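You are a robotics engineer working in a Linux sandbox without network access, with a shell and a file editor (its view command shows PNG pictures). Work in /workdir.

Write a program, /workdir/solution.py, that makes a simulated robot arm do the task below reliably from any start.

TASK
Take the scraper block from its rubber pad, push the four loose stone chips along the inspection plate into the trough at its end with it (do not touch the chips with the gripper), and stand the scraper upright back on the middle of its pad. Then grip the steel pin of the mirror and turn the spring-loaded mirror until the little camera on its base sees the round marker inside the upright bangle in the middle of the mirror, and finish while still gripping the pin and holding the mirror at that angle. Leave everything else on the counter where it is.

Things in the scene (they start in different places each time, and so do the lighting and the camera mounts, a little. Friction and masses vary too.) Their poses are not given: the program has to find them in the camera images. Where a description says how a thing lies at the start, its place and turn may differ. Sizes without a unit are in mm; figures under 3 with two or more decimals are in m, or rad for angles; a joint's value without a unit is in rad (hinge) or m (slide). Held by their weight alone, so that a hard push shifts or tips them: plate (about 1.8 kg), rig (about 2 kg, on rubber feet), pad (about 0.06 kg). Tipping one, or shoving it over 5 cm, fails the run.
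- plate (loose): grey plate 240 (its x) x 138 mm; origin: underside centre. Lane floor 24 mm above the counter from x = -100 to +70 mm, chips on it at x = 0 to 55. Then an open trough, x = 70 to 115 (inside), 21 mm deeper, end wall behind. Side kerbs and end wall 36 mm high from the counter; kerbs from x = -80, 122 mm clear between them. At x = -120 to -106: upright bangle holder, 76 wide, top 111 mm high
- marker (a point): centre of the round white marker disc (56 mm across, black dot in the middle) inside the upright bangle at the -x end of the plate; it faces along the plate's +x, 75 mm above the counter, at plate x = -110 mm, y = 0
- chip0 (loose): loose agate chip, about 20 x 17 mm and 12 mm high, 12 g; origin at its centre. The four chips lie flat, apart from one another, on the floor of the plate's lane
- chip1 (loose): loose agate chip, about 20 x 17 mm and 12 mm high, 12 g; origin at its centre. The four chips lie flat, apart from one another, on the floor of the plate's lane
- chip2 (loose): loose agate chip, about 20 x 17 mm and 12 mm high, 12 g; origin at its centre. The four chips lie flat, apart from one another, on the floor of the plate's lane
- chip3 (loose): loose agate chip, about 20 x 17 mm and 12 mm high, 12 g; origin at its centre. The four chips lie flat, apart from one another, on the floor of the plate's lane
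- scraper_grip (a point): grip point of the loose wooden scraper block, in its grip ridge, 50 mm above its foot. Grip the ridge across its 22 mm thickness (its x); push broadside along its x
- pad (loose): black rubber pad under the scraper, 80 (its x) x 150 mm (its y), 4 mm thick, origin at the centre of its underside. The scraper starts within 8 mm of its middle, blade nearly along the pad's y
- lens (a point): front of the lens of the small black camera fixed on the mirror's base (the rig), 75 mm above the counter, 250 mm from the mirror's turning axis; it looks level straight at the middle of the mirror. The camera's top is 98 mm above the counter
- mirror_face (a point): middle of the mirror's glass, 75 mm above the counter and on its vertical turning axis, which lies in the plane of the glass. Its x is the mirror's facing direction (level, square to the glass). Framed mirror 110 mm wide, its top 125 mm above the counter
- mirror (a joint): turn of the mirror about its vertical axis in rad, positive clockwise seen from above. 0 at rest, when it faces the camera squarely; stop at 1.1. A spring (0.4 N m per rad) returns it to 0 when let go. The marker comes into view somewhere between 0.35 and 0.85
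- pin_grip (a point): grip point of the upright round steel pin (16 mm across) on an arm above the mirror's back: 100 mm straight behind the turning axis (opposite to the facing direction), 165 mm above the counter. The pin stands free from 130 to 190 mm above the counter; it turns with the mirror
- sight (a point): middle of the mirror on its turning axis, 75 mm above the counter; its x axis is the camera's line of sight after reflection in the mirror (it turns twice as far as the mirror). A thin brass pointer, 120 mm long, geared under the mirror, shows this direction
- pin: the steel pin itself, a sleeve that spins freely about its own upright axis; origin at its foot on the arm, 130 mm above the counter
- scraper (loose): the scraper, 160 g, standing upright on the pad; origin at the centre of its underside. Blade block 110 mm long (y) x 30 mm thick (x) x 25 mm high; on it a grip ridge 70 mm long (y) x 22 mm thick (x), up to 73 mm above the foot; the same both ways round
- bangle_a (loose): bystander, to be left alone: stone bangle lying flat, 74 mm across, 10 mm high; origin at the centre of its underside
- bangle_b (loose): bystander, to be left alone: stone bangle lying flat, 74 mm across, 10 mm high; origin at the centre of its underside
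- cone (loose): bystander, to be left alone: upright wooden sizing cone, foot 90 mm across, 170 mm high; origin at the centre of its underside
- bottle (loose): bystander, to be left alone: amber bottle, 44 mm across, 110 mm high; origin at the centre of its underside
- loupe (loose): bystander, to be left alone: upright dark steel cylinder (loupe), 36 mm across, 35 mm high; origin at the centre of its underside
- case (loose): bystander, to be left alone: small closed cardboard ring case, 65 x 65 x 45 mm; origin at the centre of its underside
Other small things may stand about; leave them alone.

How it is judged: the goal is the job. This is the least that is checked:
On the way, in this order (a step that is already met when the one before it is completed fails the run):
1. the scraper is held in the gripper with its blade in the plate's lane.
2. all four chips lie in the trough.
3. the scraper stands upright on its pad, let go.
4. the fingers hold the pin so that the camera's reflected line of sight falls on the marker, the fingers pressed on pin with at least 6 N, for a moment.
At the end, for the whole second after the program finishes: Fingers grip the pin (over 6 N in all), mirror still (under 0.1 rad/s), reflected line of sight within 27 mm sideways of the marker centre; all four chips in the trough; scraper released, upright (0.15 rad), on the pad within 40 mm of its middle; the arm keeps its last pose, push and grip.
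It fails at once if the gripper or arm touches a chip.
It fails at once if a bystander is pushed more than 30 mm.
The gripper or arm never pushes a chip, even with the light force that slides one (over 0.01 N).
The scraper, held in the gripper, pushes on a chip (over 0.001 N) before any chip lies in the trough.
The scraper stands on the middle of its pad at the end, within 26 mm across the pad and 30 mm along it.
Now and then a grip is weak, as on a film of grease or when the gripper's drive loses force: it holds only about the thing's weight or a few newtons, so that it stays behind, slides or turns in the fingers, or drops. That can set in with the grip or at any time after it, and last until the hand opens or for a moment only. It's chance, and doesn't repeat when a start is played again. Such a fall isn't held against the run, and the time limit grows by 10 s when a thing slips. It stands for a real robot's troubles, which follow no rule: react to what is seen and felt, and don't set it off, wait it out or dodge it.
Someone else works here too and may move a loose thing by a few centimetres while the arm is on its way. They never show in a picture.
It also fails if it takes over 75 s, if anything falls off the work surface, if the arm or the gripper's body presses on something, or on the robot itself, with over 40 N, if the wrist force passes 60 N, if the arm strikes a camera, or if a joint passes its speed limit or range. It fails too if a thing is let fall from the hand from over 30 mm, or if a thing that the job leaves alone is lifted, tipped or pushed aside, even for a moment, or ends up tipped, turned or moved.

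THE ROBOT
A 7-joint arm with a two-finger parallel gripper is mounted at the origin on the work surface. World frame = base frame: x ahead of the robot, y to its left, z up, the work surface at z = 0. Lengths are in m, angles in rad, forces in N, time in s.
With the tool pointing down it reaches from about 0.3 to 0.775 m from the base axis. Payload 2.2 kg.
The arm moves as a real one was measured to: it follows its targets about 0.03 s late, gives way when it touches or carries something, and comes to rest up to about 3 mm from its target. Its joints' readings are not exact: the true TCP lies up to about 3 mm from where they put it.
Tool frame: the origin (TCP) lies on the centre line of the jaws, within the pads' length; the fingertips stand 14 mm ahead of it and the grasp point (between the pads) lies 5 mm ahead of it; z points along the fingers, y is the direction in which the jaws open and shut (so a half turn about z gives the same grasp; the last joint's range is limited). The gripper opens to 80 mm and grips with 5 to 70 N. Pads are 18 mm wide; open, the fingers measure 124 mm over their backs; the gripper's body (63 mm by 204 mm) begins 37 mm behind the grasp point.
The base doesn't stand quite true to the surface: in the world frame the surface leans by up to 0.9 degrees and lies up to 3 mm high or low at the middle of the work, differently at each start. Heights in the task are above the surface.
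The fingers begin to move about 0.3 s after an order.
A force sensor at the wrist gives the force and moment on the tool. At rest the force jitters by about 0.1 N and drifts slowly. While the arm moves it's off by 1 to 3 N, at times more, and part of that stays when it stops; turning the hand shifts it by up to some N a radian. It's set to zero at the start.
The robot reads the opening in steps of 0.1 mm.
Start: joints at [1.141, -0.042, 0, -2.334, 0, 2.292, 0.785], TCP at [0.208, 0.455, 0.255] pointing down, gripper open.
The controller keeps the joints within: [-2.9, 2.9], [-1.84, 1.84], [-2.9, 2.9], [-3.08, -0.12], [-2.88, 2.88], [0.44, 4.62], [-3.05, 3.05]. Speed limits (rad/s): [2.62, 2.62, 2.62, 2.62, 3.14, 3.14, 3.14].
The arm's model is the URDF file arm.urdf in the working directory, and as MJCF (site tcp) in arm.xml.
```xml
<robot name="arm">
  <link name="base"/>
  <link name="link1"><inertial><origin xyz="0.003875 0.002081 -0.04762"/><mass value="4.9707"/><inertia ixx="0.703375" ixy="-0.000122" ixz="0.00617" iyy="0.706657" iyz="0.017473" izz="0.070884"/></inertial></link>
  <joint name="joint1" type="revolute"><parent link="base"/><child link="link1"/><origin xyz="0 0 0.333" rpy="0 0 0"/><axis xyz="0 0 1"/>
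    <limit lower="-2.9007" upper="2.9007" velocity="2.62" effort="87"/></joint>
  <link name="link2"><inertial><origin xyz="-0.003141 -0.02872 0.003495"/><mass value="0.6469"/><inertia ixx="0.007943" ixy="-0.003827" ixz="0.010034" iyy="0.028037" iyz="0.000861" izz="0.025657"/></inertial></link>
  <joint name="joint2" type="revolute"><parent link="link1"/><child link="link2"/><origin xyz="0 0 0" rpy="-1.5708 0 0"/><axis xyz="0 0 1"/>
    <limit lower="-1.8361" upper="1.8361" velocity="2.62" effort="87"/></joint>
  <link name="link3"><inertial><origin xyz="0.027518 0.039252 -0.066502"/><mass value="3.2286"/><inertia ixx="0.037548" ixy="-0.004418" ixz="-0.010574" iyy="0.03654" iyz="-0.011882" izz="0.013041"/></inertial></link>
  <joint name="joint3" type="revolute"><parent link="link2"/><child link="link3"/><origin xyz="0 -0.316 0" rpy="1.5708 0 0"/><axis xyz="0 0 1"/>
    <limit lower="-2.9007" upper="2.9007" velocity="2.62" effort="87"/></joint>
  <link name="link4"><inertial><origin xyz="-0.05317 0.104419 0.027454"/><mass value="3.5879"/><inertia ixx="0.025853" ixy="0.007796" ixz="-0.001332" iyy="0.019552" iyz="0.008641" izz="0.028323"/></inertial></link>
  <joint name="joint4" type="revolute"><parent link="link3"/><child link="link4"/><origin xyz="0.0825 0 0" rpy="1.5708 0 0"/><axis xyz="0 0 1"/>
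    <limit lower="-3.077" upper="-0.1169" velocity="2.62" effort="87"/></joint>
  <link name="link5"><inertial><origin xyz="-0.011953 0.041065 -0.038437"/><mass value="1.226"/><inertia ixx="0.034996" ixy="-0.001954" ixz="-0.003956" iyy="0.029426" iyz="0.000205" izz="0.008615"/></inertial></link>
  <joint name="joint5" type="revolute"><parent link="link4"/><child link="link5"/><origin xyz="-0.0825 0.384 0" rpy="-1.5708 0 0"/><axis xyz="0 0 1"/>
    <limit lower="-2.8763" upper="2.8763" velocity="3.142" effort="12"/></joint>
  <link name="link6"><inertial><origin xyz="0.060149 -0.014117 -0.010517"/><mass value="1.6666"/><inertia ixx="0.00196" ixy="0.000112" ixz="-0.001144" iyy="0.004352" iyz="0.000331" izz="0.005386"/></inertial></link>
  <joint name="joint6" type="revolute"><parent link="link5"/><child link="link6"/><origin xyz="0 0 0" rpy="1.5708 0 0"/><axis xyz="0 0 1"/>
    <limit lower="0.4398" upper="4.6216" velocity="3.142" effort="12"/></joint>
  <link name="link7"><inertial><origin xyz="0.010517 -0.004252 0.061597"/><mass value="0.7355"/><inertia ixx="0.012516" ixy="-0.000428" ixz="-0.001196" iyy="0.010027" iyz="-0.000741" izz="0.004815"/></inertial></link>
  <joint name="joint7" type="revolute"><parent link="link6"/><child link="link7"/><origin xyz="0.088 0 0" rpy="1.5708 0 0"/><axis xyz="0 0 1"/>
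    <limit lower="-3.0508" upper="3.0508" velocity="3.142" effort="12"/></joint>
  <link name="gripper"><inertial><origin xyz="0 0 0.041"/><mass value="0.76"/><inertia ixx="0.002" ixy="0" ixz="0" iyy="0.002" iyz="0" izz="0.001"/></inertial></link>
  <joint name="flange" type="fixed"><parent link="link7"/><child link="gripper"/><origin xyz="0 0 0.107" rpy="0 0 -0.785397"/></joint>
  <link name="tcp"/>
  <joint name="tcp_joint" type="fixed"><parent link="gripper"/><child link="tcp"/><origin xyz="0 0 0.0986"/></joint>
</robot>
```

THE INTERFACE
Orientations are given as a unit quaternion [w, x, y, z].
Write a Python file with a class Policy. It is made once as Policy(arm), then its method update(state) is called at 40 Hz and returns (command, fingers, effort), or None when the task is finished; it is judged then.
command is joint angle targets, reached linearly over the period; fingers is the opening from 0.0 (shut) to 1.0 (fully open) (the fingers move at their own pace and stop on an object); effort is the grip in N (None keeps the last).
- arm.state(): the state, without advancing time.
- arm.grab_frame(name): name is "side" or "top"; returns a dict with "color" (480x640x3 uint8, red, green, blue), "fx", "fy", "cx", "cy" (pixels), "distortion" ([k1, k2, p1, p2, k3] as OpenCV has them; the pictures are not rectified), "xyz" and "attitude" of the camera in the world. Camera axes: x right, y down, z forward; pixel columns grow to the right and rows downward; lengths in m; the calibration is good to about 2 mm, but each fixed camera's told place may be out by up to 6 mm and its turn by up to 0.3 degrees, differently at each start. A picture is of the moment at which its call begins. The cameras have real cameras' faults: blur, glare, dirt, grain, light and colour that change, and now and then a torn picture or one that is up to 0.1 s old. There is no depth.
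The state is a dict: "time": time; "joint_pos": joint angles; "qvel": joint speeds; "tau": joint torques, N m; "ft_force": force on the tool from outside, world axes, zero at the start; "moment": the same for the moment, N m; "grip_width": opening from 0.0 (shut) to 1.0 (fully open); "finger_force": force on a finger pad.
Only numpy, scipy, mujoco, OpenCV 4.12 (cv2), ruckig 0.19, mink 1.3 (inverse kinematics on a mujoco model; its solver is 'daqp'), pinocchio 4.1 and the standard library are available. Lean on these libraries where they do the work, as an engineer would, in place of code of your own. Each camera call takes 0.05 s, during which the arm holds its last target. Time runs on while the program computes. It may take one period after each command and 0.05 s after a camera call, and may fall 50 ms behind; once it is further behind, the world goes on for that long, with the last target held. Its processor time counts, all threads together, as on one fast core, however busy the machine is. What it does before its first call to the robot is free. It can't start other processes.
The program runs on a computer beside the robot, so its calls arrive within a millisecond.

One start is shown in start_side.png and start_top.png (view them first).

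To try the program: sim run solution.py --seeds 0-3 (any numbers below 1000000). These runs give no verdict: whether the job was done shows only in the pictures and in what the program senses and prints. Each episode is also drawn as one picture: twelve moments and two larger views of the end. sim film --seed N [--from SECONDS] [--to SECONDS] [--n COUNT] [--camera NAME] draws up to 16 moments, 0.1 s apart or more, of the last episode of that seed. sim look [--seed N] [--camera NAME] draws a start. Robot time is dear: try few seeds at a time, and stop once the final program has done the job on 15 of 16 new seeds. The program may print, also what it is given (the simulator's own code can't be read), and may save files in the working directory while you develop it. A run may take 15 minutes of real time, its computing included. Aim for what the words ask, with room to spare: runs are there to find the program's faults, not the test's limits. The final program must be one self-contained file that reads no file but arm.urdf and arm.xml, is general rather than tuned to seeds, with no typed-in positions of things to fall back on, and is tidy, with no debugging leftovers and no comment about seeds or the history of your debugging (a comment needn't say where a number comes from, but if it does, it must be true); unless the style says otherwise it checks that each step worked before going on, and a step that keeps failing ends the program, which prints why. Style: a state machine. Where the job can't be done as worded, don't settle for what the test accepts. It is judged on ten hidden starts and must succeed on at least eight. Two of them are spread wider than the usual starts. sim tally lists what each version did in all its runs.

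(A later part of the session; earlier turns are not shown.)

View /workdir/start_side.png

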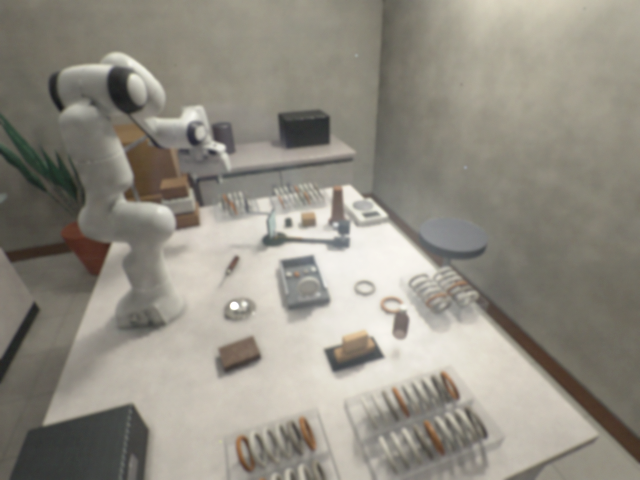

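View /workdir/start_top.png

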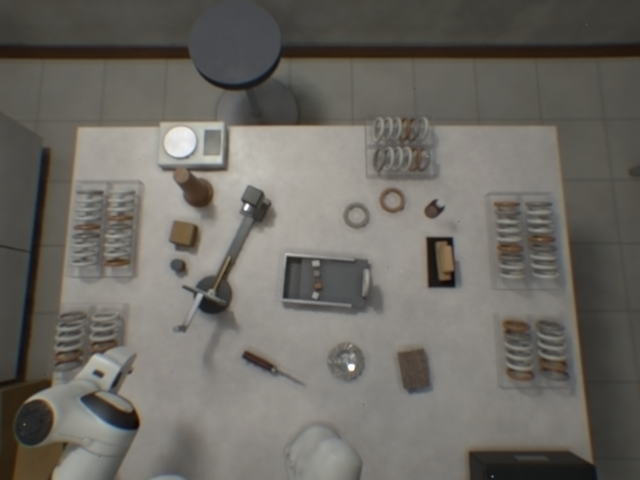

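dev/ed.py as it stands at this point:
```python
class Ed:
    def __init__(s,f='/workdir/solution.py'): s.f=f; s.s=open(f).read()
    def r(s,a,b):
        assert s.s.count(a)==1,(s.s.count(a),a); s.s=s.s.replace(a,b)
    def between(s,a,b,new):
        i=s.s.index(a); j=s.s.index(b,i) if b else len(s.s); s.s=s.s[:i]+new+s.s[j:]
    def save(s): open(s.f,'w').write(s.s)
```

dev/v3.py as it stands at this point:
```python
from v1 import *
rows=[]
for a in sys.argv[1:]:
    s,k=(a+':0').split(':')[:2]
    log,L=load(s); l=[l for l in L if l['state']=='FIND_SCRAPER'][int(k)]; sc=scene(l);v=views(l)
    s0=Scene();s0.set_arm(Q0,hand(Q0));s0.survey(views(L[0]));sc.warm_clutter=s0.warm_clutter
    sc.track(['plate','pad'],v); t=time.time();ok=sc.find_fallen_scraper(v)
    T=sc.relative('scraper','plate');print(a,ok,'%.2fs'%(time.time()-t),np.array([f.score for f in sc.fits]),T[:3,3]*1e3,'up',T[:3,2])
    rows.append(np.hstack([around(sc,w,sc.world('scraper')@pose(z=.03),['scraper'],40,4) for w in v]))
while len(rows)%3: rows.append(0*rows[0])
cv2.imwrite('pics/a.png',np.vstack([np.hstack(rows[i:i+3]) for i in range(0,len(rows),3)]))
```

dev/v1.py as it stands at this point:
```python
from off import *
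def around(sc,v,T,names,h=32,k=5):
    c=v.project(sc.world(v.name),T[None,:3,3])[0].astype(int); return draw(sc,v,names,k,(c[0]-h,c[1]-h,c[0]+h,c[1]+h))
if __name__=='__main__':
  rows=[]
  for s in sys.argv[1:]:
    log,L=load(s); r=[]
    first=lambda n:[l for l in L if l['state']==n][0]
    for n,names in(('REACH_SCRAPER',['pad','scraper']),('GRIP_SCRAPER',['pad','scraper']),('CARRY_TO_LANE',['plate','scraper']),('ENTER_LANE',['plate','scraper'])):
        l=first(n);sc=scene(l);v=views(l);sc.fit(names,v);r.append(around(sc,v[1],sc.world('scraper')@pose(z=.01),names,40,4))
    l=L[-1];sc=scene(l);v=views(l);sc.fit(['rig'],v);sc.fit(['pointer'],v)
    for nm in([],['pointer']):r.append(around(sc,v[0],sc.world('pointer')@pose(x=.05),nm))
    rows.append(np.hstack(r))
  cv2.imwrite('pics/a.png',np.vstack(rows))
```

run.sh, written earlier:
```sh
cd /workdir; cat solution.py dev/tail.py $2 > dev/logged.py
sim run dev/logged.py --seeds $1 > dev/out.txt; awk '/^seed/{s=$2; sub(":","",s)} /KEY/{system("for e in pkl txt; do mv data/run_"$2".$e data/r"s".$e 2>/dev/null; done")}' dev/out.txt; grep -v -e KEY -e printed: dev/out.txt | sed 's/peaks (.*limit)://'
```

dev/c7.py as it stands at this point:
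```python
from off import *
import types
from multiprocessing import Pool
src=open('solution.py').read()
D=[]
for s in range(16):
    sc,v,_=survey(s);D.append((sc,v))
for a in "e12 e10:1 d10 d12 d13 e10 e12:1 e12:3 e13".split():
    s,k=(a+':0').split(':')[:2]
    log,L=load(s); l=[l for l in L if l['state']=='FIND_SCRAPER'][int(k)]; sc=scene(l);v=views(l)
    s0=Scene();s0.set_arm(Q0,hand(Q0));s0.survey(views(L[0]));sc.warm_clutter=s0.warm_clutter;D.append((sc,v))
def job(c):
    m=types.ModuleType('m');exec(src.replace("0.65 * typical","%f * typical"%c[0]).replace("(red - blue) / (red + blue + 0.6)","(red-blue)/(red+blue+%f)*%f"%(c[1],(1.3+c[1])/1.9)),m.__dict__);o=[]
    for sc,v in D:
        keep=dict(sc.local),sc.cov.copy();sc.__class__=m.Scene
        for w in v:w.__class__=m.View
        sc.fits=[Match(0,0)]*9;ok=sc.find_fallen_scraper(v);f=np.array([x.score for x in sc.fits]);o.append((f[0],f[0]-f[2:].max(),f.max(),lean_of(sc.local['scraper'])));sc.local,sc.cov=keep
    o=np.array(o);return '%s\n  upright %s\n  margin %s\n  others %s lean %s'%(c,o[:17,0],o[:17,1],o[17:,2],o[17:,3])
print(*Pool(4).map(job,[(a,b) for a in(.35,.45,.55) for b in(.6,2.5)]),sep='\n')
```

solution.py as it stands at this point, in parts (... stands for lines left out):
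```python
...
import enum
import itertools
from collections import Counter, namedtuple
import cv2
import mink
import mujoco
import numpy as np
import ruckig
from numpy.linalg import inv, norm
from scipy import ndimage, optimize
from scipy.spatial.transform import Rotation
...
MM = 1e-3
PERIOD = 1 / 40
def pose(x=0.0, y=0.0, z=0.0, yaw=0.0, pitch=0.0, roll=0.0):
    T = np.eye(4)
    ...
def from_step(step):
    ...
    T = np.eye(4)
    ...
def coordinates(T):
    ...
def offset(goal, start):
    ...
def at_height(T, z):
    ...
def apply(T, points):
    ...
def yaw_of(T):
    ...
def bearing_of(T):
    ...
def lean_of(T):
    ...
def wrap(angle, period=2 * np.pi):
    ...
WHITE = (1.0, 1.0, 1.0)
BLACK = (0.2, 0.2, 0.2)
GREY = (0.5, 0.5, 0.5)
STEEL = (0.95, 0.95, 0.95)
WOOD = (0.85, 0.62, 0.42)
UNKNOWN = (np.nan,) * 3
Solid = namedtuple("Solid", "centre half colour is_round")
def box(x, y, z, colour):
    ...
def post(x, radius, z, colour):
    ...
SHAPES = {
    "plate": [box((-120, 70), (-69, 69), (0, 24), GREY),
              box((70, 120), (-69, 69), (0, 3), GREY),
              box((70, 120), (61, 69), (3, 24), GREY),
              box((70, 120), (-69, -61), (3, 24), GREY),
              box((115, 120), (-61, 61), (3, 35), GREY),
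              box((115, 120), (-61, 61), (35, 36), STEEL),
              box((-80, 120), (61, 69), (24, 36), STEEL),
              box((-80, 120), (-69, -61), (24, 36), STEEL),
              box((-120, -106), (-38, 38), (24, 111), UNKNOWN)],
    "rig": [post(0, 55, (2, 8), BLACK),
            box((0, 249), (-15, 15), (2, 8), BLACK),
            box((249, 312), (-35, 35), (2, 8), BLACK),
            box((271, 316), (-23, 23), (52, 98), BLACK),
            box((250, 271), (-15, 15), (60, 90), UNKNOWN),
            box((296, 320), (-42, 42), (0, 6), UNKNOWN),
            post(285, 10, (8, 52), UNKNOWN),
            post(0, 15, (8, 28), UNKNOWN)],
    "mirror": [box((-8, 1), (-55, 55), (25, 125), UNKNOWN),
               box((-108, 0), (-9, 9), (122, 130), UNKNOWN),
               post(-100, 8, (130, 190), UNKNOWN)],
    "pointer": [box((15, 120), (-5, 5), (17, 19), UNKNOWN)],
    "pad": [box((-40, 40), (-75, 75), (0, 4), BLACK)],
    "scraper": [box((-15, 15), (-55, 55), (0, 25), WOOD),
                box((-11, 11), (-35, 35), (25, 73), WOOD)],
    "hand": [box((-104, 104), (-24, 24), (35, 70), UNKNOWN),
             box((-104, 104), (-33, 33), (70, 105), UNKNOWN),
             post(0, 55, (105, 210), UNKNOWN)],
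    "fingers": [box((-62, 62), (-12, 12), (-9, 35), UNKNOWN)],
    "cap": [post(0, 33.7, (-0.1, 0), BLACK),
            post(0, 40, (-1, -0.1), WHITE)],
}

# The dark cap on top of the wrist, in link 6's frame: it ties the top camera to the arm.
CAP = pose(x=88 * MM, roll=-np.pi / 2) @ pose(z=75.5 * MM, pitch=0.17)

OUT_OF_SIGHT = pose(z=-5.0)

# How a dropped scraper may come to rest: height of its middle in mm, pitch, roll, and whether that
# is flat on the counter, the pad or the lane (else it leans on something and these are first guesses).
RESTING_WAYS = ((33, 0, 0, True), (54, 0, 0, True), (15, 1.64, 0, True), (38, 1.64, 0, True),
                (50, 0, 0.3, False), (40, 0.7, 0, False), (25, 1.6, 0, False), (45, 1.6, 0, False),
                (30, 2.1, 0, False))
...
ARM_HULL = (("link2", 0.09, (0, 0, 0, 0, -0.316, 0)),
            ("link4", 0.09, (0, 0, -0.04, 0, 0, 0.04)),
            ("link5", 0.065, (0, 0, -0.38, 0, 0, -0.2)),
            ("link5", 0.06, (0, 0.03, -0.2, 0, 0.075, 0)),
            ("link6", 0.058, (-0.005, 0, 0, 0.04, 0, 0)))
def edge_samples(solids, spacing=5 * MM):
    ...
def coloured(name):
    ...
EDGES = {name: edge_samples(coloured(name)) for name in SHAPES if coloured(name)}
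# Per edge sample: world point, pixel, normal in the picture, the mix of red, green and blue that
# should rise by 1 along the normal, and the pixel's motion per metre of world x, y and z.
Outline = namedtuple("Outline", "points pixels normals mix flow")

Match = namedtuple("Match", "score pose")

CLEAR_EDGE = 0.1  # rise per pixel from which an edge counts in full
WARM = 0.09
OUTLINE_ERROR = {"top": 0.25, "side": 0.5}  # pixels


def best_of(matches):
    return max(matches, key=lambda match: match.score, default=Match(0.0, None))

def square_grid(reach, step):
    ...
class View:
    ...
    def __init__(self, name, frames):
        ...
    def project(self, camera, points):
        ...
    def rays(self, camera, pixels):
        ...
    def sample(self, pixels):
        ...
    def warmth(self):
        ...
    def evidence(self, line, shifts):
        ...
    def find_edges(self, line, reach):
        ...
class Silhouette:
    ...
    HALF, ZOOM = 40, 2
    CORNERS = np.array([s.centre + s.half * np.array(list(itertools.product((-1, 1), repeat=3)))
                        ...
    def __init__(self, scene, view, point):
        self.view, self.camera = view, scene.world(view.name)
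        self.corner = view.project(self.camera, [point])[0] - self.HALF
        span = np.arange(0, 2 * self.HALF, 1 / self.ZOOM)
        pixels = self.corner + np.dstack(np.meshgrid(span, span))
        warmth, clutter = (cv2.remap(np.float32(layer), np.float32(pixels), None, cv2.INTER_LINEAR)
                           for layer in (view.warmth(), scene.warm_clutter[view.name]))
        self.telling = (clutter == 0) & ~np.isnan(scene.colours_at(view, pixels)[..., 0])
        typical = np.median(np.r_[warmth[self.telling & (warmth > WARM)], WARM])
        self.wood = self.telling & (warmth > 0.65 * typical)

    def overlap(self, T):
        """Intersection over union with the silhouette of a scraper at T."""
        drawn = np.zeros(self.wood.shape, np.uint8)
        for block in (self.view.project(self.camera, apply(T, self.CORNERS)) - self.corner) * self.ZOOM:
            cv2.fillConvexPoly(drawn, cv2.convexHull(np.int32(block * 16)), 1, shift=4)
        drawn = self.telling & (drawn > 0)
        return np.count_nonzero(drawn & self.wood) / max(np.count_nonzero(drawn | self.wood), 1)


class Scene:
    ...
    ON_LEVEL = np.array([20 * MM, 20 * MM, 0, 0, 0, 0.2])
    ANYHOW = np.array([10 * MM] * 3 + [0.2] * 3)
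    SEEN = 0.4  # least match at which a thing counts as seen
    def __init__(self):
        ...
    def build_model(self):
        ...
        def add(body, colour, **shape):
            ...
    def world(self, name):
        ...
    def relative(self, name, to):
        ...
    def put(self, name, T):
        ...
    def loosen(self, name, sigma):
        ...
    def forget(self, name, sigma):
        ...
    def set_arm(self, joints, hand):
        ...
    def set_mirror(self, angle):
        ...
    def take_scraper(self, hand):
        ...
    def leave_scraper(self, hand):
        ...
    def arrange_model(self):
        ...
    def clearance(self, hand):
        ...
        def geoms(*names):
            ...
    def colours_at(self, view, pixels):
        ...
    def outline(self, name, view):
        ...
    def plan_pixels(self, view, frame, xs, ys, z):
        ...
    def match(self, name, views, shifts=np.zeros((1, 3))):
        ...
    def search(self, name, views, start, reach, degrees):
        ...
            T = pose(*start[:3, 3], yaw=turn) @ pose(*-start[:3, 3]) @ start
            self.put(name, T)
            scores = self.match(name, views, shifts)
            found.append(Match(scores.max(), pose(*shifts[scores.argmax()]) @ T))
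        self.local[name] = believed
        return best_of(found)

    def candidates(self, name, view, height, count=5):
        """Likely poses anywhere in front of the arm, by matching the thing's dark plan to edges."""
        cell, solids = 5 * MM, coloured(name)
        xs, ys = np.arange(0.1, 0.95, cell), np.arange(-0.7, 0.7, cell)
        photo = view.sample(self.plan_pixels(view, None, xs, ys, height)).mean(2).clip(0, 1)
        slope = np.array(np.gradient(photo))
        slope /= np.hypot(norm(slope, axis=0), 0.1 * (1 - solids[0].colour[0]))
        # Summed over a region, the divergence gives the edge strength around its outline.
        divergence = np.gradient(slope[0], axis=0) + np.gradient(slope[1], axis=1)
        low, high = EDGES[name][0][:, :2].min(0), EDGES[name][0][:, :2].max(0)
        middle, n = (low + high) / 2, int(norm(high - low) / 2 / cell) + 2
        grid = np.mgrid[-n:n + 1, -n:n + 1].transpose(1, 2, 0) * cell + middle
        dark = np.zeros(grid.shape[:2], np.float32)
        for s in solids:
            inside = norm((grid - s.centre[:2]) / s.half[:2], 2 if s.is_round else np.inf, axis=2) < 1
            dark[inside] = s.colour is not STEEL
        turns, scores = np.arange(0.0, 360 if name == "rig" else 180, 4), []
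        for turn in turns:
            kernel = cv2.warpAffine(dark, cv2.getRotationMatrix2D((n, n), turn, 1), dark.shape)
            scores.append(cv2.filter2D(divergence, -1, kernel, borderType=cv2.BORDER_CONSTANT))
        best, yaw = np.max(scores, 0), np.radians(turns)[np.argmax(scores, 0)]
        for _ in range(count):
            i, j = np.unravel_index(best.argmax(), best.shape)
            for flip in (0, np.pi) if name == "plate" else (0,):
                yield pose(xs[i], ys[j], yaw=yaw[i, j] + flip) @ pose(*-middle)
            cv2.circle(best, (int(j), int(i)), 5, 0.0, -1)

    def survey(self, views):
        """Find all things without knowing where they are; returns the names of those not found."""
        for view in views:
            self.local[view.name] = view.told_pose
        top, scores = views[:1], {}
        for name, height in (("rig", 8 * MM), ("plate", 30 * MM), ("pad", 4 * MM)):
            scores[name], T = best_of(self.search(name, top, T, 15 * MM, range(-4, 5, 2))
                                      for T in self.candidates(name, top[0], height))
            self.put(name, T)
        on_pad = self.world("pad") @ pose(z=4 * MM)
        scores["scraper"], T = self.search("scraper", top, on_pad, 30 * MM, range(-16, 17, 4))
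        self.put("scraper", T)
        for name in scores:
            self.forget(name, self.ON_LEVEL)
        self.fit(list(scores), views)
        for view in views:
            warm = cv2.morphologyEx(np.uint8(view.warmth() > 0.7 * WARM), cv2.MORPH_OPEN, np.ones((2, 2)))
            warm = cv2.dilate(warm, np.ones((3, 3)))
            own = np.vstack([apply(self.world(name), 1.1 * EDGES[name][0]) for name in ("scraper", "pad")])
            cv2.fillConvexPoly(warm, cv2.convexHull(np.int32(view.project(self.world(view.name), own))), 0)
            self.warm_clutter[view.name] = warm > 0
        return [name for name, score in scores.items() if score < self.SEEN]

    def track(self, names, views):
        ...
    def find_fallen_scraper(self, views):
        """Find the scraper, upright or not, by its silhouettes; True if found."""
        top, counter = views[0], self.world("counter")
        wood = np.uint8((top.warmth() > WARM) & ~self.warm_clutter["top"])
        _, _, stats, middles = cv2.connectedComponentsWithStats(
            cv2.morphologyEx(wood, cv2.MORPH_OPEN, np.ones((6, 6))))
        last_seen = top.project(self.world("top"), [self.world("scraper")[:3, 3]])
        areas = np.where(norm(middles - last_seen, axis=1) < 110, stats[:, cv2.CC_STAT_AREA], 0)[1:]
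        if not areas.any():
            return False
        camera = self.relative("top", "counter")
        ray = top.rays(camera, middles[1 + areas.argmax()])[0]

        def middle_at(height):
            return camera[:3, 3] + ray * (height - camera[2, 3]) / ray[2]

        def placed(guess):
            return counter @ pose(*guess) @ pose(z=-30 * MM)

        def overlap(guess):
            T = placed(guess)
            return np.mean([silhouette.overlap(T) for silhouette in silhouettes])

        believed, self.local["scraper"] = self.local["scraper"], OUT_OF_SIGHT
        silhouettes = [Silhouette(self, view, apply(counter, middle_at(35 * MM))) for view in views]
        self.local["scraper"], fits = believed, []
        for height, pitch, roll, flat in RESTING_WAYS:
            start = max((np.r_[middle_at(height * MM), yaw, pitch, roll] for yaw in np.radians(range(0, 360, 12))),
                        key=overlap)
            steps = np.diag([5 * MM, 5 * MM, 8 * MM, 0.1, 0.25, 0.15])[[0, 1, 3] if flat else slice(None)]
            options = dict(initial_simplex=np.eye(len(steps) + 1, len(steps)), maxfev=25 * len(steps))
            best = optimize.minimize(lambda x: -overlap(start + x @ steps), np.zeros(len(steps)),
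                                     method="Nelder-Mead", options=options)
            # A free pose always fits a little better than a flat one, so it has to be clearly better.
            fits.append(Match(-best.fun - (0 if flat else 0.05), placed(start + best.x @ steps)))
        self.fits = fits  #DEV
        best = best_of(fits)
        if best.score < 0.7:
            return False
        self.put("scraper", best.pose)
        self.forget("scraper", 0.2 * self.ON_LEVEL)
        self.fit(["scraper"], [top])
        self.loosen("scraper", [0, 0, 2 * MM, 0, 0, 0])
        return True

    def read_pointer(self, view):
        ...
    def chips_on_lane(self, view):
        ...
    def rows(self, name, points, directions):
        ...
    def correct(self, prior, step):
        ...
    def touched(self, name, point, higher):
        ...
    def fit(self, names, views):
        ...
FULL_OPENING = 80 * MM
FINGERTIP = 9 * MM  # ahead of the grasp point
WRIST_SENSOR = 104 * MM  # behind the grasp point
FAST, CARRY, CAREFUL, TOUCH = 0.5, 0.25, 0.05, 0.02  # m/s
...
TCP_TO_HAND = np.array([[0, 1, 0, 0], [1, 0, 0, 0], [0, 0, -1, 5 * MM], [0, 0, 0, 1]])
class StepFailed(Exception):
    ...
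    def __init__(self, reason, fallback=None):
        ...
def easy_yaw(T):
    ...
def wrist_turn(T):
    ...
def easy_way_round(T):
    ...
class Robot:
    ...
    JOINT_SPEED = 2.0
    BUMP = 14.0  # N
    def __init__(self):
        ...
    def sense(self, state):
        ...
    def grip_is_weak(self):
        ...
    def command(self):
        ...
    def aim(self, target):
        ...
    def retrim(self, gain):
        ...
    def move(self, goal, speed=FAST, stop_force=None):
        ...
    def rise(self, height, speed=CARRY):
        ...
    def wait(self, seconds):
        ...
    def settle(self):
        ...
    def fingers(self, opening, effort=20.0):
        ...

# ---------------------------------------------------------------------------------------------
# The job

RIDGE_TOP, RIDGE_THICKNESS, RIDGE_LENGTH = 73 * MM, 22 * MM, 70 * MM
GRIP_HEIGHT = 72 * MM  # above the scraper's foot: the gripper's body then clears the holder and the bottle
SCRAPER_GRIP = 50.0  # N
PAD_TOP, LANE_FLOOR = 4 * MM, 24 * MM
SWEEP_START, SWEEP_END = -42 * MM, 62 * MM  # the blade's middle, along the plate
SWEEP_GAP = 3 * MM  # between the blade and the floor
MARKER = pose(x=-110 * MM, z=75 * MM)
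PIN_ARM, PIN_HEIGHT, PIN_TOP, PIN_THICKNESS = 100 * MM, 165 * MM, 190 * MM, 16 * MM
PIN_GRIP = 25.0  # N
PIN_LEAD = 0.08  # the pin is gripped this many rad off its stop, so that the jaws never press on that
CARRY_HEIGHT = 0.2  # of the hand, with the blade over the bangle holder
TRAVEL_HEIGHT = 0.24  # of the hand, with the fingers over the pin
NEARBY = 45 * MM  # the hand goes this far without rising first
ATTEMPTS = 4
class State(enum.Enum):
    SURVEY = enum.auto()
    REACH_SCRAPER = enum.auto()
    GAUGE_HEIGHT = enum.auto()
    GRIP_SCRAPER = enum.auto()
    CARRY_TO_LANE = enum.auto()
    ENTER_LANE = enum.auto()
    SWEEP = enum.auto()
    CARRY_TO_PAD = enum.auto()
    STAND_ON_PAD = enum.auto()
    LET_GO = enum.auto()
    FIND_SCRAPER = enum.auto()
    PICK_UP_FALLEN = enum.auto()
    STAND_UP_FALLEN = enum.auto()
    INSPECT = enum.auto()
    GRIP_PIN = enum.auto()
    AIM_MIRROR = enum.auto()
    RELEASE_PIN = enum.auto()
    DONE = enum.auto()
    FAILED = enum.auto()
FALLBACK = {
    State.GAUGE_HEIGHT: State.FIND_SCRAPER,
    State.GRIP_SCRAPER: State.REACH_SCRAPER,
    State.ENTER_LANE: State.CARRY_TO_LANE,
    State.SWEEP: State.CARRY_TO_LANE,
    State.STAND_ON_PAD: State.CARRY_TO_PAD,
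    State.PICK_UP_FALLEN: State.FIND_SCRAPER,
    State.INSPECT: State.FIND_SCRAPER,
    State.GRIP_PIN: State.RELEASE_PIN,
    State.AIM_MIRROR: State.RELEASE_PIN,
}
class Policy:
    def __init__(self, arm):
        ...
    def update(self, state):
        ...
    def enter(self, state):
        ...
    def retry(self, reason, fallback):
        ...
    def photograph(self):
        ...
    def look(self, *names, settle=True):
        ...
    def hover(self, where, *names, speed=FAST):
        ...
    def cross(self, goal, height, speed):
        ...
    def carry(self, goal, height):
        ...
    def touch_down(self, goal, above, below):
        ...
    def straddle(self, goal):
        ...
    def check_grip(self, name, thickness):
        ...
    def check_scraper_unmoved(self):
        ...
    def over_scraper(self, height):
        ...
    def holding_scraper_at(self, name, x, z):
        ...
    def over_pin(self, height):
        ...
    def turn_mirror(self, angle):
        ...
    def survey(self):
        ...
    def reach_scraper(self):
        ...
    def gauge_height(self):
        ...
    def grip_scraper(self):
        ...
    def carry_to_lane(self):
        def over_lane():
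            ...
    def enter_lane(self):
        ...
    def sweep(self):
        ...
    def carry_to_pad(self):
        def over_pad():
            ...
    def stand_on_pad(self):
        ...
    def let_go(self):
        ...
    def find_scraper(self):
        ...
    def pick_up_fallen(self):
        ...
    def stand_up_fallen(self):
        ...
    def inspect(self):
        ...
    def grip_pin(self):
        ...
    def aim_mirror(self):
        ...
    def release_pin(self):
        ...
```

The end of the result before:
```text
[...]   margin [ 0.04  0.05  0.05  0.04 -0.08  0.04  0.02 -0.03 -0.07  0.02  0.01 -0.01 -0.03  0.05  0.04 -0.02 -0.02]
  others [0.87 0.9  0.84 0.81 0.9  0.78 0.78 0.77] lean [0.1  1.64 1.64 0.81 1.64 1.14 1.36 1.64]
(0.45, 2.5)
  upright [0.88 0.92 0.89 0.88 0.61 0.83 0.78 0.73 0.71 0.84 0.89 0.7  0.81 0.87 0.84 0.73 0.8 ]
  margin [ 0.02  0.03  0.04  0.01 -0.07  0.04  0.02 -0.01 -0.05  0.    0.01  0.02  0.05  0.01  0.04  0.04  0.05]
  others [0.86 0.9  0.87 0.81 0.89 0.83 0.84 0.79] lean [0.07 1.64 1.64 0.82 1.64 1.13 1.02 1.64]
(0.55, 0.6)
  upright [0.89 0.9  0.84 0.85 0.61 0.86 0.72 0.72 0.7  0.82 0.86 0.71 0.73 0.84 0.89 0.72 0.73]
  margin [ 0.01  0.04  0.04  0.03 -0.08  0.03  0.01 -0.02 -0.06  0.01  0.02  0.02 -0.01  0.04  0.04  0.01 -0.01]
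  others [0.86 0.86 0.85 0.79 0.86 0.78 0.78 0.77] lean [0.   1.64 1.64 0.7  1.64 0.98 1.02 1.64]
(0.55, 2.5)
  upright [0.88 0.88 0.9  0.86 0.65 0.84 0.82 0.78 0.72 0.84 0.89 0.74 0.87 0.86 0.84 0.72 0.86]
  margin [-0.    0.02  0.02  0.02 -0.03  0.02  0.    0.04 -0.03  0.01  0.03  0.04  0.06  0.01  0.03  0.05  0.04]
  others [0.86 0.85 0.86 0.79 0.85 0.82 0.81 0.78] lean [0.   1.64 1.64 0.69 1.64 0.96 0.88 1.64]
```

```bash
cd /workdir; export OPENBLAS_NUM_THREADS=1; python3 - <<'E'
import sys; sys.path.insert(0,'dev')
from ed import Ed
e=Ed()
e.r("(red - blue) / (red + blue + 0.6)","red - blue"); e.r("WARM = 0.09","WARM = 0.13")
e.between("        self.telling = (clutter","    def overlap(self, T)",'''        behind, red = scene.colours_at(view, pixels)[..., 0], view.sample(pixels)[..., 0]
        on_black = behind == BLACK[0]
        if on_black.any():  # a colour cast can make the pad look warm, but not bright
            warmth[on_black & (red < np.percentile(red[on_black], 20) + 0.17)] = 0
        self.telling = (clutter == 0) & ~np.isnan(behind)
        typical = np.median(np.r_[warmth[self.telling & (warmth > WARM)], WARM])
        self.wood = self.telling & (warmth > 0.5 * typical)

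''')
e.r('''        self.local["scraper"], fits = believed, []
''','''        self.local["scraper"], fits = believed, []
        on_pad = self.search("scraper", views, self.world("pad") @ pose(z=PAD_TOP), 30 * MM, range(-16, 17, 4))
        if on_pad.score > 0.65:  # its edges vouch for this pose, which is also the likeliest
            fits.append(Match(overlap(on_pad.pose) + 0.1, on_pad.pose))
''')
e.r('''        def overlap(guess):
            T = placed(guess)
''','''        def overlap(T):
''')
e.r('''            start = max((np.r_[middle_at(height * MM), yaw, pitch, roll] for yaw in np.radians(range(0, 360, 12))),
                        key=overlap)
''','''            guesses = [np.r_[middle_at(height * MM), yaw, pitch, roll] for yaw in np.radians(range(0, 360, 12))]
            start = max(guesses, key=lambda guess: overlap(placed(guess)))
''')
e.r("-overlap(start + x @ steps)","-overlap(placed(start + x @ steps))")
e.r("if best.score < 0.7:","if best.score < 0.65:")
e.r("PAD_TOP, LANE_FLOOR = 4 * MM, 24 * MM\n",""); e.r("OUT_OF_SIGHT = pose","PAD_TOP, LANE_FLOOR = 4 * MM, 24 * MM\nOUT_OF_SIGHT = pose")
e.r('''        on_pad = self.world("pad") @ pose(z=4 * MM)
        scores["scraper"], T = self.search("scraper", top, on_pad, 30 * MM, range(-16, 17, 4))
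''','''        scores["scraper"], T = self.search_on_pad(top)
''')
e.r('self.search("scraper", views, self.world("pad") @ pose(z=PAD_TOP), 30 * MM, range(-16, 17, 4))','self.search_on_pad(views)')
e.r('''    def candidates(self''','''    def search_on_pad(self, views):
        return self.search("scraper", views, self.world("pad") @ pose(z=PAD_TOP), 30 * MM, range(-16, 17, 4))

    def candidates(self''')
e.save()
e=Ed('dev/c7.py')
e.between("    m=types","    for sc,v in D:","    m=solution;o=[]\n"); e.r("f[2:].max()","f[-7:].max()"); e.r("[(a,b) for a in(.35,.45,.55) for b in(.6,2.5)]","[0]"); e.save()
E
python3 dev/c7.py
echo "CARRY_TO_PAD:-45:180 CARRY_TO_LANE:-400:150 CARRY_TO_PAD:-150:180" > dev/modes.txt; for s in 12 14 15; do bash dev/run.sh $s dev/drop.py; done
```

```text
0
  upright [0.94 0.97 0.95 0.93 0.83 0.88 0.92 0.85 0.88 0.9  0.99 0.85 0.96 0.92 0.91 0.81 0.95]
  margin [0.1  0.12 0.1  0.09 0.1  0.12 0.12 0.13 0.13 0.11 0.12 0.13 0.1  0.09 0.12 0.13 0.1 ]
  others [0.87 0.88 0.89 0.82 0.88 0.83 0.83 0.8 ] lean [0.   1.64 1.64 0.77 1.64 0.99 0.92 1.64]
seed 12: ran (65.28 s, 2.98 s of it while the program computed)
   {'wrist_N': 5.56, 'joint_speed': 0.67}
    MODE CARRY_TO_PAD:-45:180
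    20.7 CARRY_TO_PAD: the scraper slipped out of the fingers; trying again
    Done: the pointer aims 2 mm from the marker's centre.
seed 12 drawn, picture: /workdir/pics/film_41_12.png
1 run
seed 14: ran (70.96 s, 3.53 s of it while the program computed)
   {'wrist_N': 6.3, 'joint_speed': 0.64}
    MODE CARRY_TO_LANE:-400:150
    10.7 CARRY_TO_LANE: the scraper slipped out of the fingers; trying again
    45.0 ENTER_LANE: the plate has been moved; trying again
    Done: the pointer aims 1 mm from the marker's centre.
seed 14 drawn, picture: /workdir/pics/film_42_14.png
1 run
seed 15: ran (51.34 s, 2.77 s of it while the program computed)
   {'wrist_N': 30.14, 'joint_speed': 0.86}
    MODE CARRY_TO_PAD:-150:180
    21.3 CARRY_TO_PAD: the scraper slipped out of the fingers; trying again
    27.4 PICK_UP_FALLEN: the hand bumped into something; trying again
    34.2 PICK_UP_FALLEN: the hand bumped into something; trying again
    42.1 PICK_UP_FALLEN: the gripper landed on something; trying again
    50.0 PICK_UP_FALLEN: the gripper landed on something; giving up
seed 15 drawn, picture: /workdir/pics/film_43_15.png
1 run
```

```bash
cd /workdir; export OPENBLAS_NUM_THREADS=1; for s in 12 14 15; do cp -r data/r$s.d data/rf$s.d; done; grep -E "plate|touch|FAIL" data/r14.txt | cut -c1-200; python3 dev/v3.py f12 f14 f14:1 f15 f15:1 f15:3; python3 - <<'E'
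import sys; sys.path.insert(0,'dev')
from v1 import *
log,L=load(15)
for i,(n,st,h,g) in enumerate(log):
    if 24.3<st['time']<27.6 and (i%8==0 or st['time']>27.3): print(n,'%.2f'%st['time'],st['ft_force'],st['moment'],coordinates(h),offset(h,g)*1e3,st['joint_pos'])
log,L=load(14)
for l in L:
    if l['state'] in('CARRY_TO_LANE','ENTER_LANE'):
        sc=scene(l);v=views(l);b=sc.world('plate');a=sc.search('plate',v,b,.006,(-2.5,0,2.5));c=sc.search('plate',v,b,.051,np.arange(-15,16,2.5));print(l['t'],sc.match('plate',v),a.score,c.score,coordinates(inv(b)@c.pose)*1e3)
E
```

View /workdir/pics/a.png

View /workdir/pics/film_43_15.png

```text
6.0   touch -0.0
10.7 FAIL the scraper slipped out of the fingers
13.9   look False plate [-21.0 -37.3 -0.0 y1.716 l0.000] d[0.6 0.4 0. ] m0.59 pad [133.1 -251.0 0.0 y1.360 l0.000] d[-0.2  0.1  0. ] m0.96 cap [-0.2 -1.1  0.1]
28.1   touch 0.1
32.2   look False plate [-20.6 -37.3 -0.0 y1.715 l0.000] d[0.1 0.2 0. ] m0.63 pad [133.3 -251.0 0.0 y1.360 l0.000] d[-0.1  0.2  0. ] m0.98 cap [-0.1 -1.  -0. ]
36.5   touch -1.9
41.7   look False plate [-20.6 -37.8 -0.0 y1.714 l0.000] d[ 0. -0. -0.] m0.36 cap [-0.4  0.6 -0.1]
43.0   touch -1.6
45.0   look True plate [-20.4 -37.3 0.0 y1.686 l0.001] d[0.  0.6 0. ] m0.44 cap [-0.1  0.3 -0.1]
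45.0 FAIL the plate has been moved
46.6   look False plate [-21.2 -37.7 0.0 y1.701 l0.001] d[-0.8 -0.4  0. ] m0.51 cap [-0.3  0.4 -0.1]
48.1   touch -0.0
49.2   look False plate [-20.4 -38.0 0.0 y1.713 l0.001] d[ 0.9 -0.3  0. ] m0.38 cap [-0.   0.1 -0. ]
56.2   look False plate [-20.6 -38.2 0.0 y1.717 l0.001] d[-0.2 -0.2  0. ] m0.56 pad [133.2 -252.0 0.0 y1.361 l0.000] d[ 0.1 -0.1  0. ] m0.93 cap [-0.1  0.  -0.3]
57.3   touch 1.3
62.5   look False rig [-16.4 260.3 -0.0 y-0.374 l0.000] d[-0.1 -0.  -0. ] m0.92 plate [-20.5 -38.2 0.0 y1.717 l0.001] d[0.1 0.  0. ] m0.63 pad [133.0 -252.0 0.0 y1.360 l0.000] d[-0.1 -0.   0. ] m0.97 
68.2   look False rig [-16.3 260.5 -0.0 y-0.374 l0.000] d[ 0.1  0.1 -0. ] m0.92 plate [-20.3 -37.9 0.0 y1.716 l0.001] d[ 0.1  0.2 -0. ] m0.61 cap [-0.1 -1.4 -0.5]
69.6   look False rig [-16.2 260.7 -0.0 y-0.374 l0.000] d[ 0.1  0.2 -0. ] m0.92 plate [-20.2 -37.7 0.0 y1.717 l0.001] d[ 0.1  0.2 -0. ] m0.61 cap [-0.1 -1.4 -0.6]
f12 True 0.26s [0.61 0.48 0.88 0.73 0.65 0.66 0.85 0.84 0.85] [-174.49  -91.39   17.07] up [-0.96 -0.25 -0.07]
f14 True 0.27s [0.55 0.49 0.84 0.69 0.67 0.83 0.82 0.82 0.82] [-174.55 -151.8    17.07] up [ 1.   -0.01 -0.07]
f14:1 True 0.26s [0.69 0.85 0.45 0.63 0.83 0.81 0.81 0.59 0.59] [-43.71  -1.63  24.  ] up [-0.  0.  1.]
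f15 True 0.26s [0.61 0.58 0.68 0.76 0.61 0.63 0.78 0.71 0.71] [-281.07   16.17   42.25] up [-0.96 -0.11 -0.27]
f15:1 True 0.25s [0.62 0.59 0.68 0.75 0.61 0.63 0.76 0.7  0.71] [-280.59   16.65   45.42] up [-0.94 -0.09 -0.32]
f15:3 True 0.25s [0.62 0.59 0.68 0.76 0.62 0.65 0.73 0.7  0.71] [-279.62   11.69   40.07] up [-1.    0.01 -0.07]
PICK_UP_FALLEN 24.80 [-0.13  0.78  0.04] [ 0.06  0.03 -0.01] [ 0.41  0.12  0.24 -0.49  0.    0.  ] [ 0.42  4.39 -0.27] [ 0.3  -0.23 -0.   -2.57  0.    2.34 -0.  ]
PICK_UP_FALLEN 25.00 [1.2  2.87 0.38] [0.21 0.   0.02] [ 0.41  0.1   0.24 -0.48 -0.02  0.02] [ 4.05 19.25  0.06] [ 0.23 -0.26 -0.   -2.61  0.    2.38 -0.08]
PICK_UP_FALLEN 25.20 [0.9  0.72 1.52] [-0.04  0.15  0.01] [ 0.41  0.02  0.24 -0.45 -0.08  0.11] [ 2.9  26.07  1.52] [ 0.04 -0.34 -0.01 -2.71  0.09  2.49 -0.38]
PICK_UP_FALLEN 25.40 [-0.32 -0.44  1.63] [-0.2   0.31  0.  ] [ 0.41 -0.06  0.24 -0.42 -0.14  0.19] [ 0.64 44.55  0.72] [-0.18 -0.36 -0.01 -2.75  0.28  2.56 -0.79]
PICK_UP_FALLEN 25.60 [0.35 0.19 0.5 ] [-0.19  0.42  0.01] [ 0.4  -0.14  0.24 -0.39 -0.19  0.27] [ 1.85 72.46  0.37] [-0.37 -0.3  -0.01 -2.7   0.48  2.54 -1.18]
PICK_UP_FALLEN 25.80 [0.47 1.81 1.9 ] [-0.23  0.49  0.07] [ 0.4  -0.23  0.24 -0.35 -0.25  0.36] [ 3.03 82.23  0.41] [-0.6  -0.17 -0.01 -2.55  0.65  2.42 -1.58]
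PICK_UP_FALLEN 26.00 [ 0.97 -0.84  2.92] [-0.66  0.57 -0.09] [ 0.4  -0.36  0.24 -0.3  -0.37  0.5 ] [ 1.18 49.87  1.1 ] [-0.89  0.11 -0.01 -2.21  0.76  2.15 -1.96]
PICK_UP_FALLEN 26.20 [-0.79 -2.14  0.16] [-0.87  0.86 -0.05] [ 0.39 -0.47  0.24 -0.26 -0.45  0.63] [-4.1  21.04 -3.95] [-1.07  0.41 -0.01 -1.8   0.76  1.86 -2.12]
PICK_UP_FALLEN 26.40 [-1.54 -2.57  0.3 ] [-0.99  0.78 -0.09] [ 0.39 -0.52  0.24 -0.23 -0.49  0.69] [-0.89  1.24 -2.91] [-1.13  0.61 -0.   -1.51  0.76  1.68 -2.13]
PICK_UP_FALLEN 26.60 [-0.4  -0.07  1.12] [-0.82  0.73 -0.  ] [ 0.4  -0.53  0.24 -0.23 -0.5   0.7 ] [ 1.04 -1.4  -0.38] [-1.14  0.63 -0.   -1.46  0.75  1.66 -2.12]
PICK_UP_FALLEN 26.80 [-0.2   0.2   3.27] [-0.69  0.63  0.01] [ 0.39 -0.53  0.23 -0.23 -0.49  0.7 ] [ 0.55 -0.16 14.57] [-1.14  0.64 -0.   -1.48  0.75  1.67 -2.13]
PICK_UP_FALLEN 27.00 [-0.18  1.56 -0.88] [-0.87  0.81  0.03] [ 0.39 -0.53  0.18 -0.23 -0.49  0.7 ] [-0.78  0.3  10.2 ] [-1.13  0.71 -0.   -1.49  0.76  1.74 -2.19]
PICK_UP_FALLEN 27.20 [-0.81  0.39  1.89] [-0.8   0.73  0.01] [ 0.39 -0.53  0.13 -0.23 -0.49  0.7 ] [-0.61  1.   11.62] [-1.13  0.78 -0.   -1.49  0.77  1.79 -2.23]
PICK_UP_FALLEN 27.32 [-1.02  0.09  2.1 ] [-0.82  0.72  0.02] [ 0.39 -0.53  0.1  -0.23 -0.49  0.7 ] [-1.07  1.13 12.2 ] [-1.12  0.84 -0.   -1.47  0.78  1.82 -2.26]
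PICK_UP_FALLEN 27.35 [-0.93 -0.43  1.15] [-0.82  0.73  0.02] [ 0.39 -0.53  0.09 -0.23 -0.49  0.7 ] [-1.11  1.19 11.7 ] [-1.12  0.85 -0.   -1.47  0.78  1.83 -2.27]
PICK_UP_FALLEN 27.38 [-0.23  0.01  1.3 ] [-0.84  0.76  0.  ] [ 0.39 -0.53  0.08 -0.23 -0.49  0.7 ] [-1.13  1.26 10.93] [-1.12  0.86 -0.   -1.47  0.78  1.84 -2.27]
PICK_UP_FALLEN 27.40 [-0.5   0.51  1.46] [-0.84  0.78  0.02] [ 0.39 -0.53  0.08 -0.23 -0.49  0.7 ] [-1.12  1.33  9.85] [-1.12  0.87 -0.   -1.46  0.79  1.84 -2.28]
PICK_UP_FALLEN 27.43 [-0.46  0.14  0.5 ] [-0.87  0.79  0.02] [ 0.39 -0.53  0.07 -0.23 -0.49  0.7 ] [-1.09  1.41  8.44] [-1.12  0.89  0.   -1.46  0.79  1.85 -2.28]
FIND_SCRAPER 27.45 [-10.    -3.44  35.82] [ 3.7  -0.15  0.56] [ 0.39 -0.53  0.06 -0.23 -0.49  0.7 ] [0. 0. 0.] [-1.12  0.9   0.   -1.45  0.79  1.85 -2.29]
FIND_SCRAPER 27.48 [-11.67   1.86  24.28] [3.17 1.23 1.57] [ 0.39 -0.53  0.06 -0.24 -0.48  0.71] [ 0.37 -0.07 -0.49] [-1.12  0.9  -0.   -1.44  0.79  1.84 -2.28]
FIND_SCRAPER 27.50 [-0.37  1.39  2.26] [-0.38  0.66  0.17] [ 0.39 -0.53  0.07 -0.24 -0.48  0.71] [-0.07 -0.55  1.25] [-1.12  0.9  -0.   -1.44  0.79  1.84 -2.28]
FIND_SCRAPER 27.52 [-0.19 -0.56  1.8 ] [-0.8   0.64  0.01] [ 0.39 -0.53  0.07 -0.23 -0.49  0.71] [-0.3 -1.8  2. ] [-1.13  0.9  -0.   -1.44  0.79  1.84 -2.28]
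FIND_SCRAPER 27.55 [-0.37 -1.15  1.55] [-0.91  0.69 -0.04] [ 0.39 -0.53  0.07 -0.23 -0.49  0.7 ] [-0.44 -2.95  1.62] [-1.13  0.9  -0.   -1.44  0.79  1.84 -2.29]
FIND_SCRAPER 27.57 [-1.1  -0.96  1.41] [-0.92  0.72 -0.06] [ 0.39 -0.53  0.07 -0.23 -0.49  0.7 ] [-0.38 -3.49  0.25] [-1.12  0.9  -0.   -1.44  0.79  1.84 -2.29]
41.225 [0.34] 0.5864886939525604 0.6238905083049427 [   0.43    2.97    0.01 -130.9     0.48    0.02]
43.6417 [0.33] 0.5254814469494582 0.6586380443353762 [   0.43    2.97    0.02 -130.9     0.71    0.23]
44.0917 [0.43] 0.5767181217670441 0.6671585260435592 [  0.    -0.     0.   -87.26   0.49   0.18]
44.55 [0.41] 0.5699869018090542 0.5699869018090542 [-2.77  3.21  0.01 43.63 -0.25 -0.11]
46.1833 [0.45] 0.592696575089997 0.592696575089997 [-2.64  3.32  0.01 43.63 -0.25 -0.12]
48.7917 [0.49] 0.5906810612641564 0.6447493306706461 [   0.     -0.      0.   -130.9     0.77    0.31]
```

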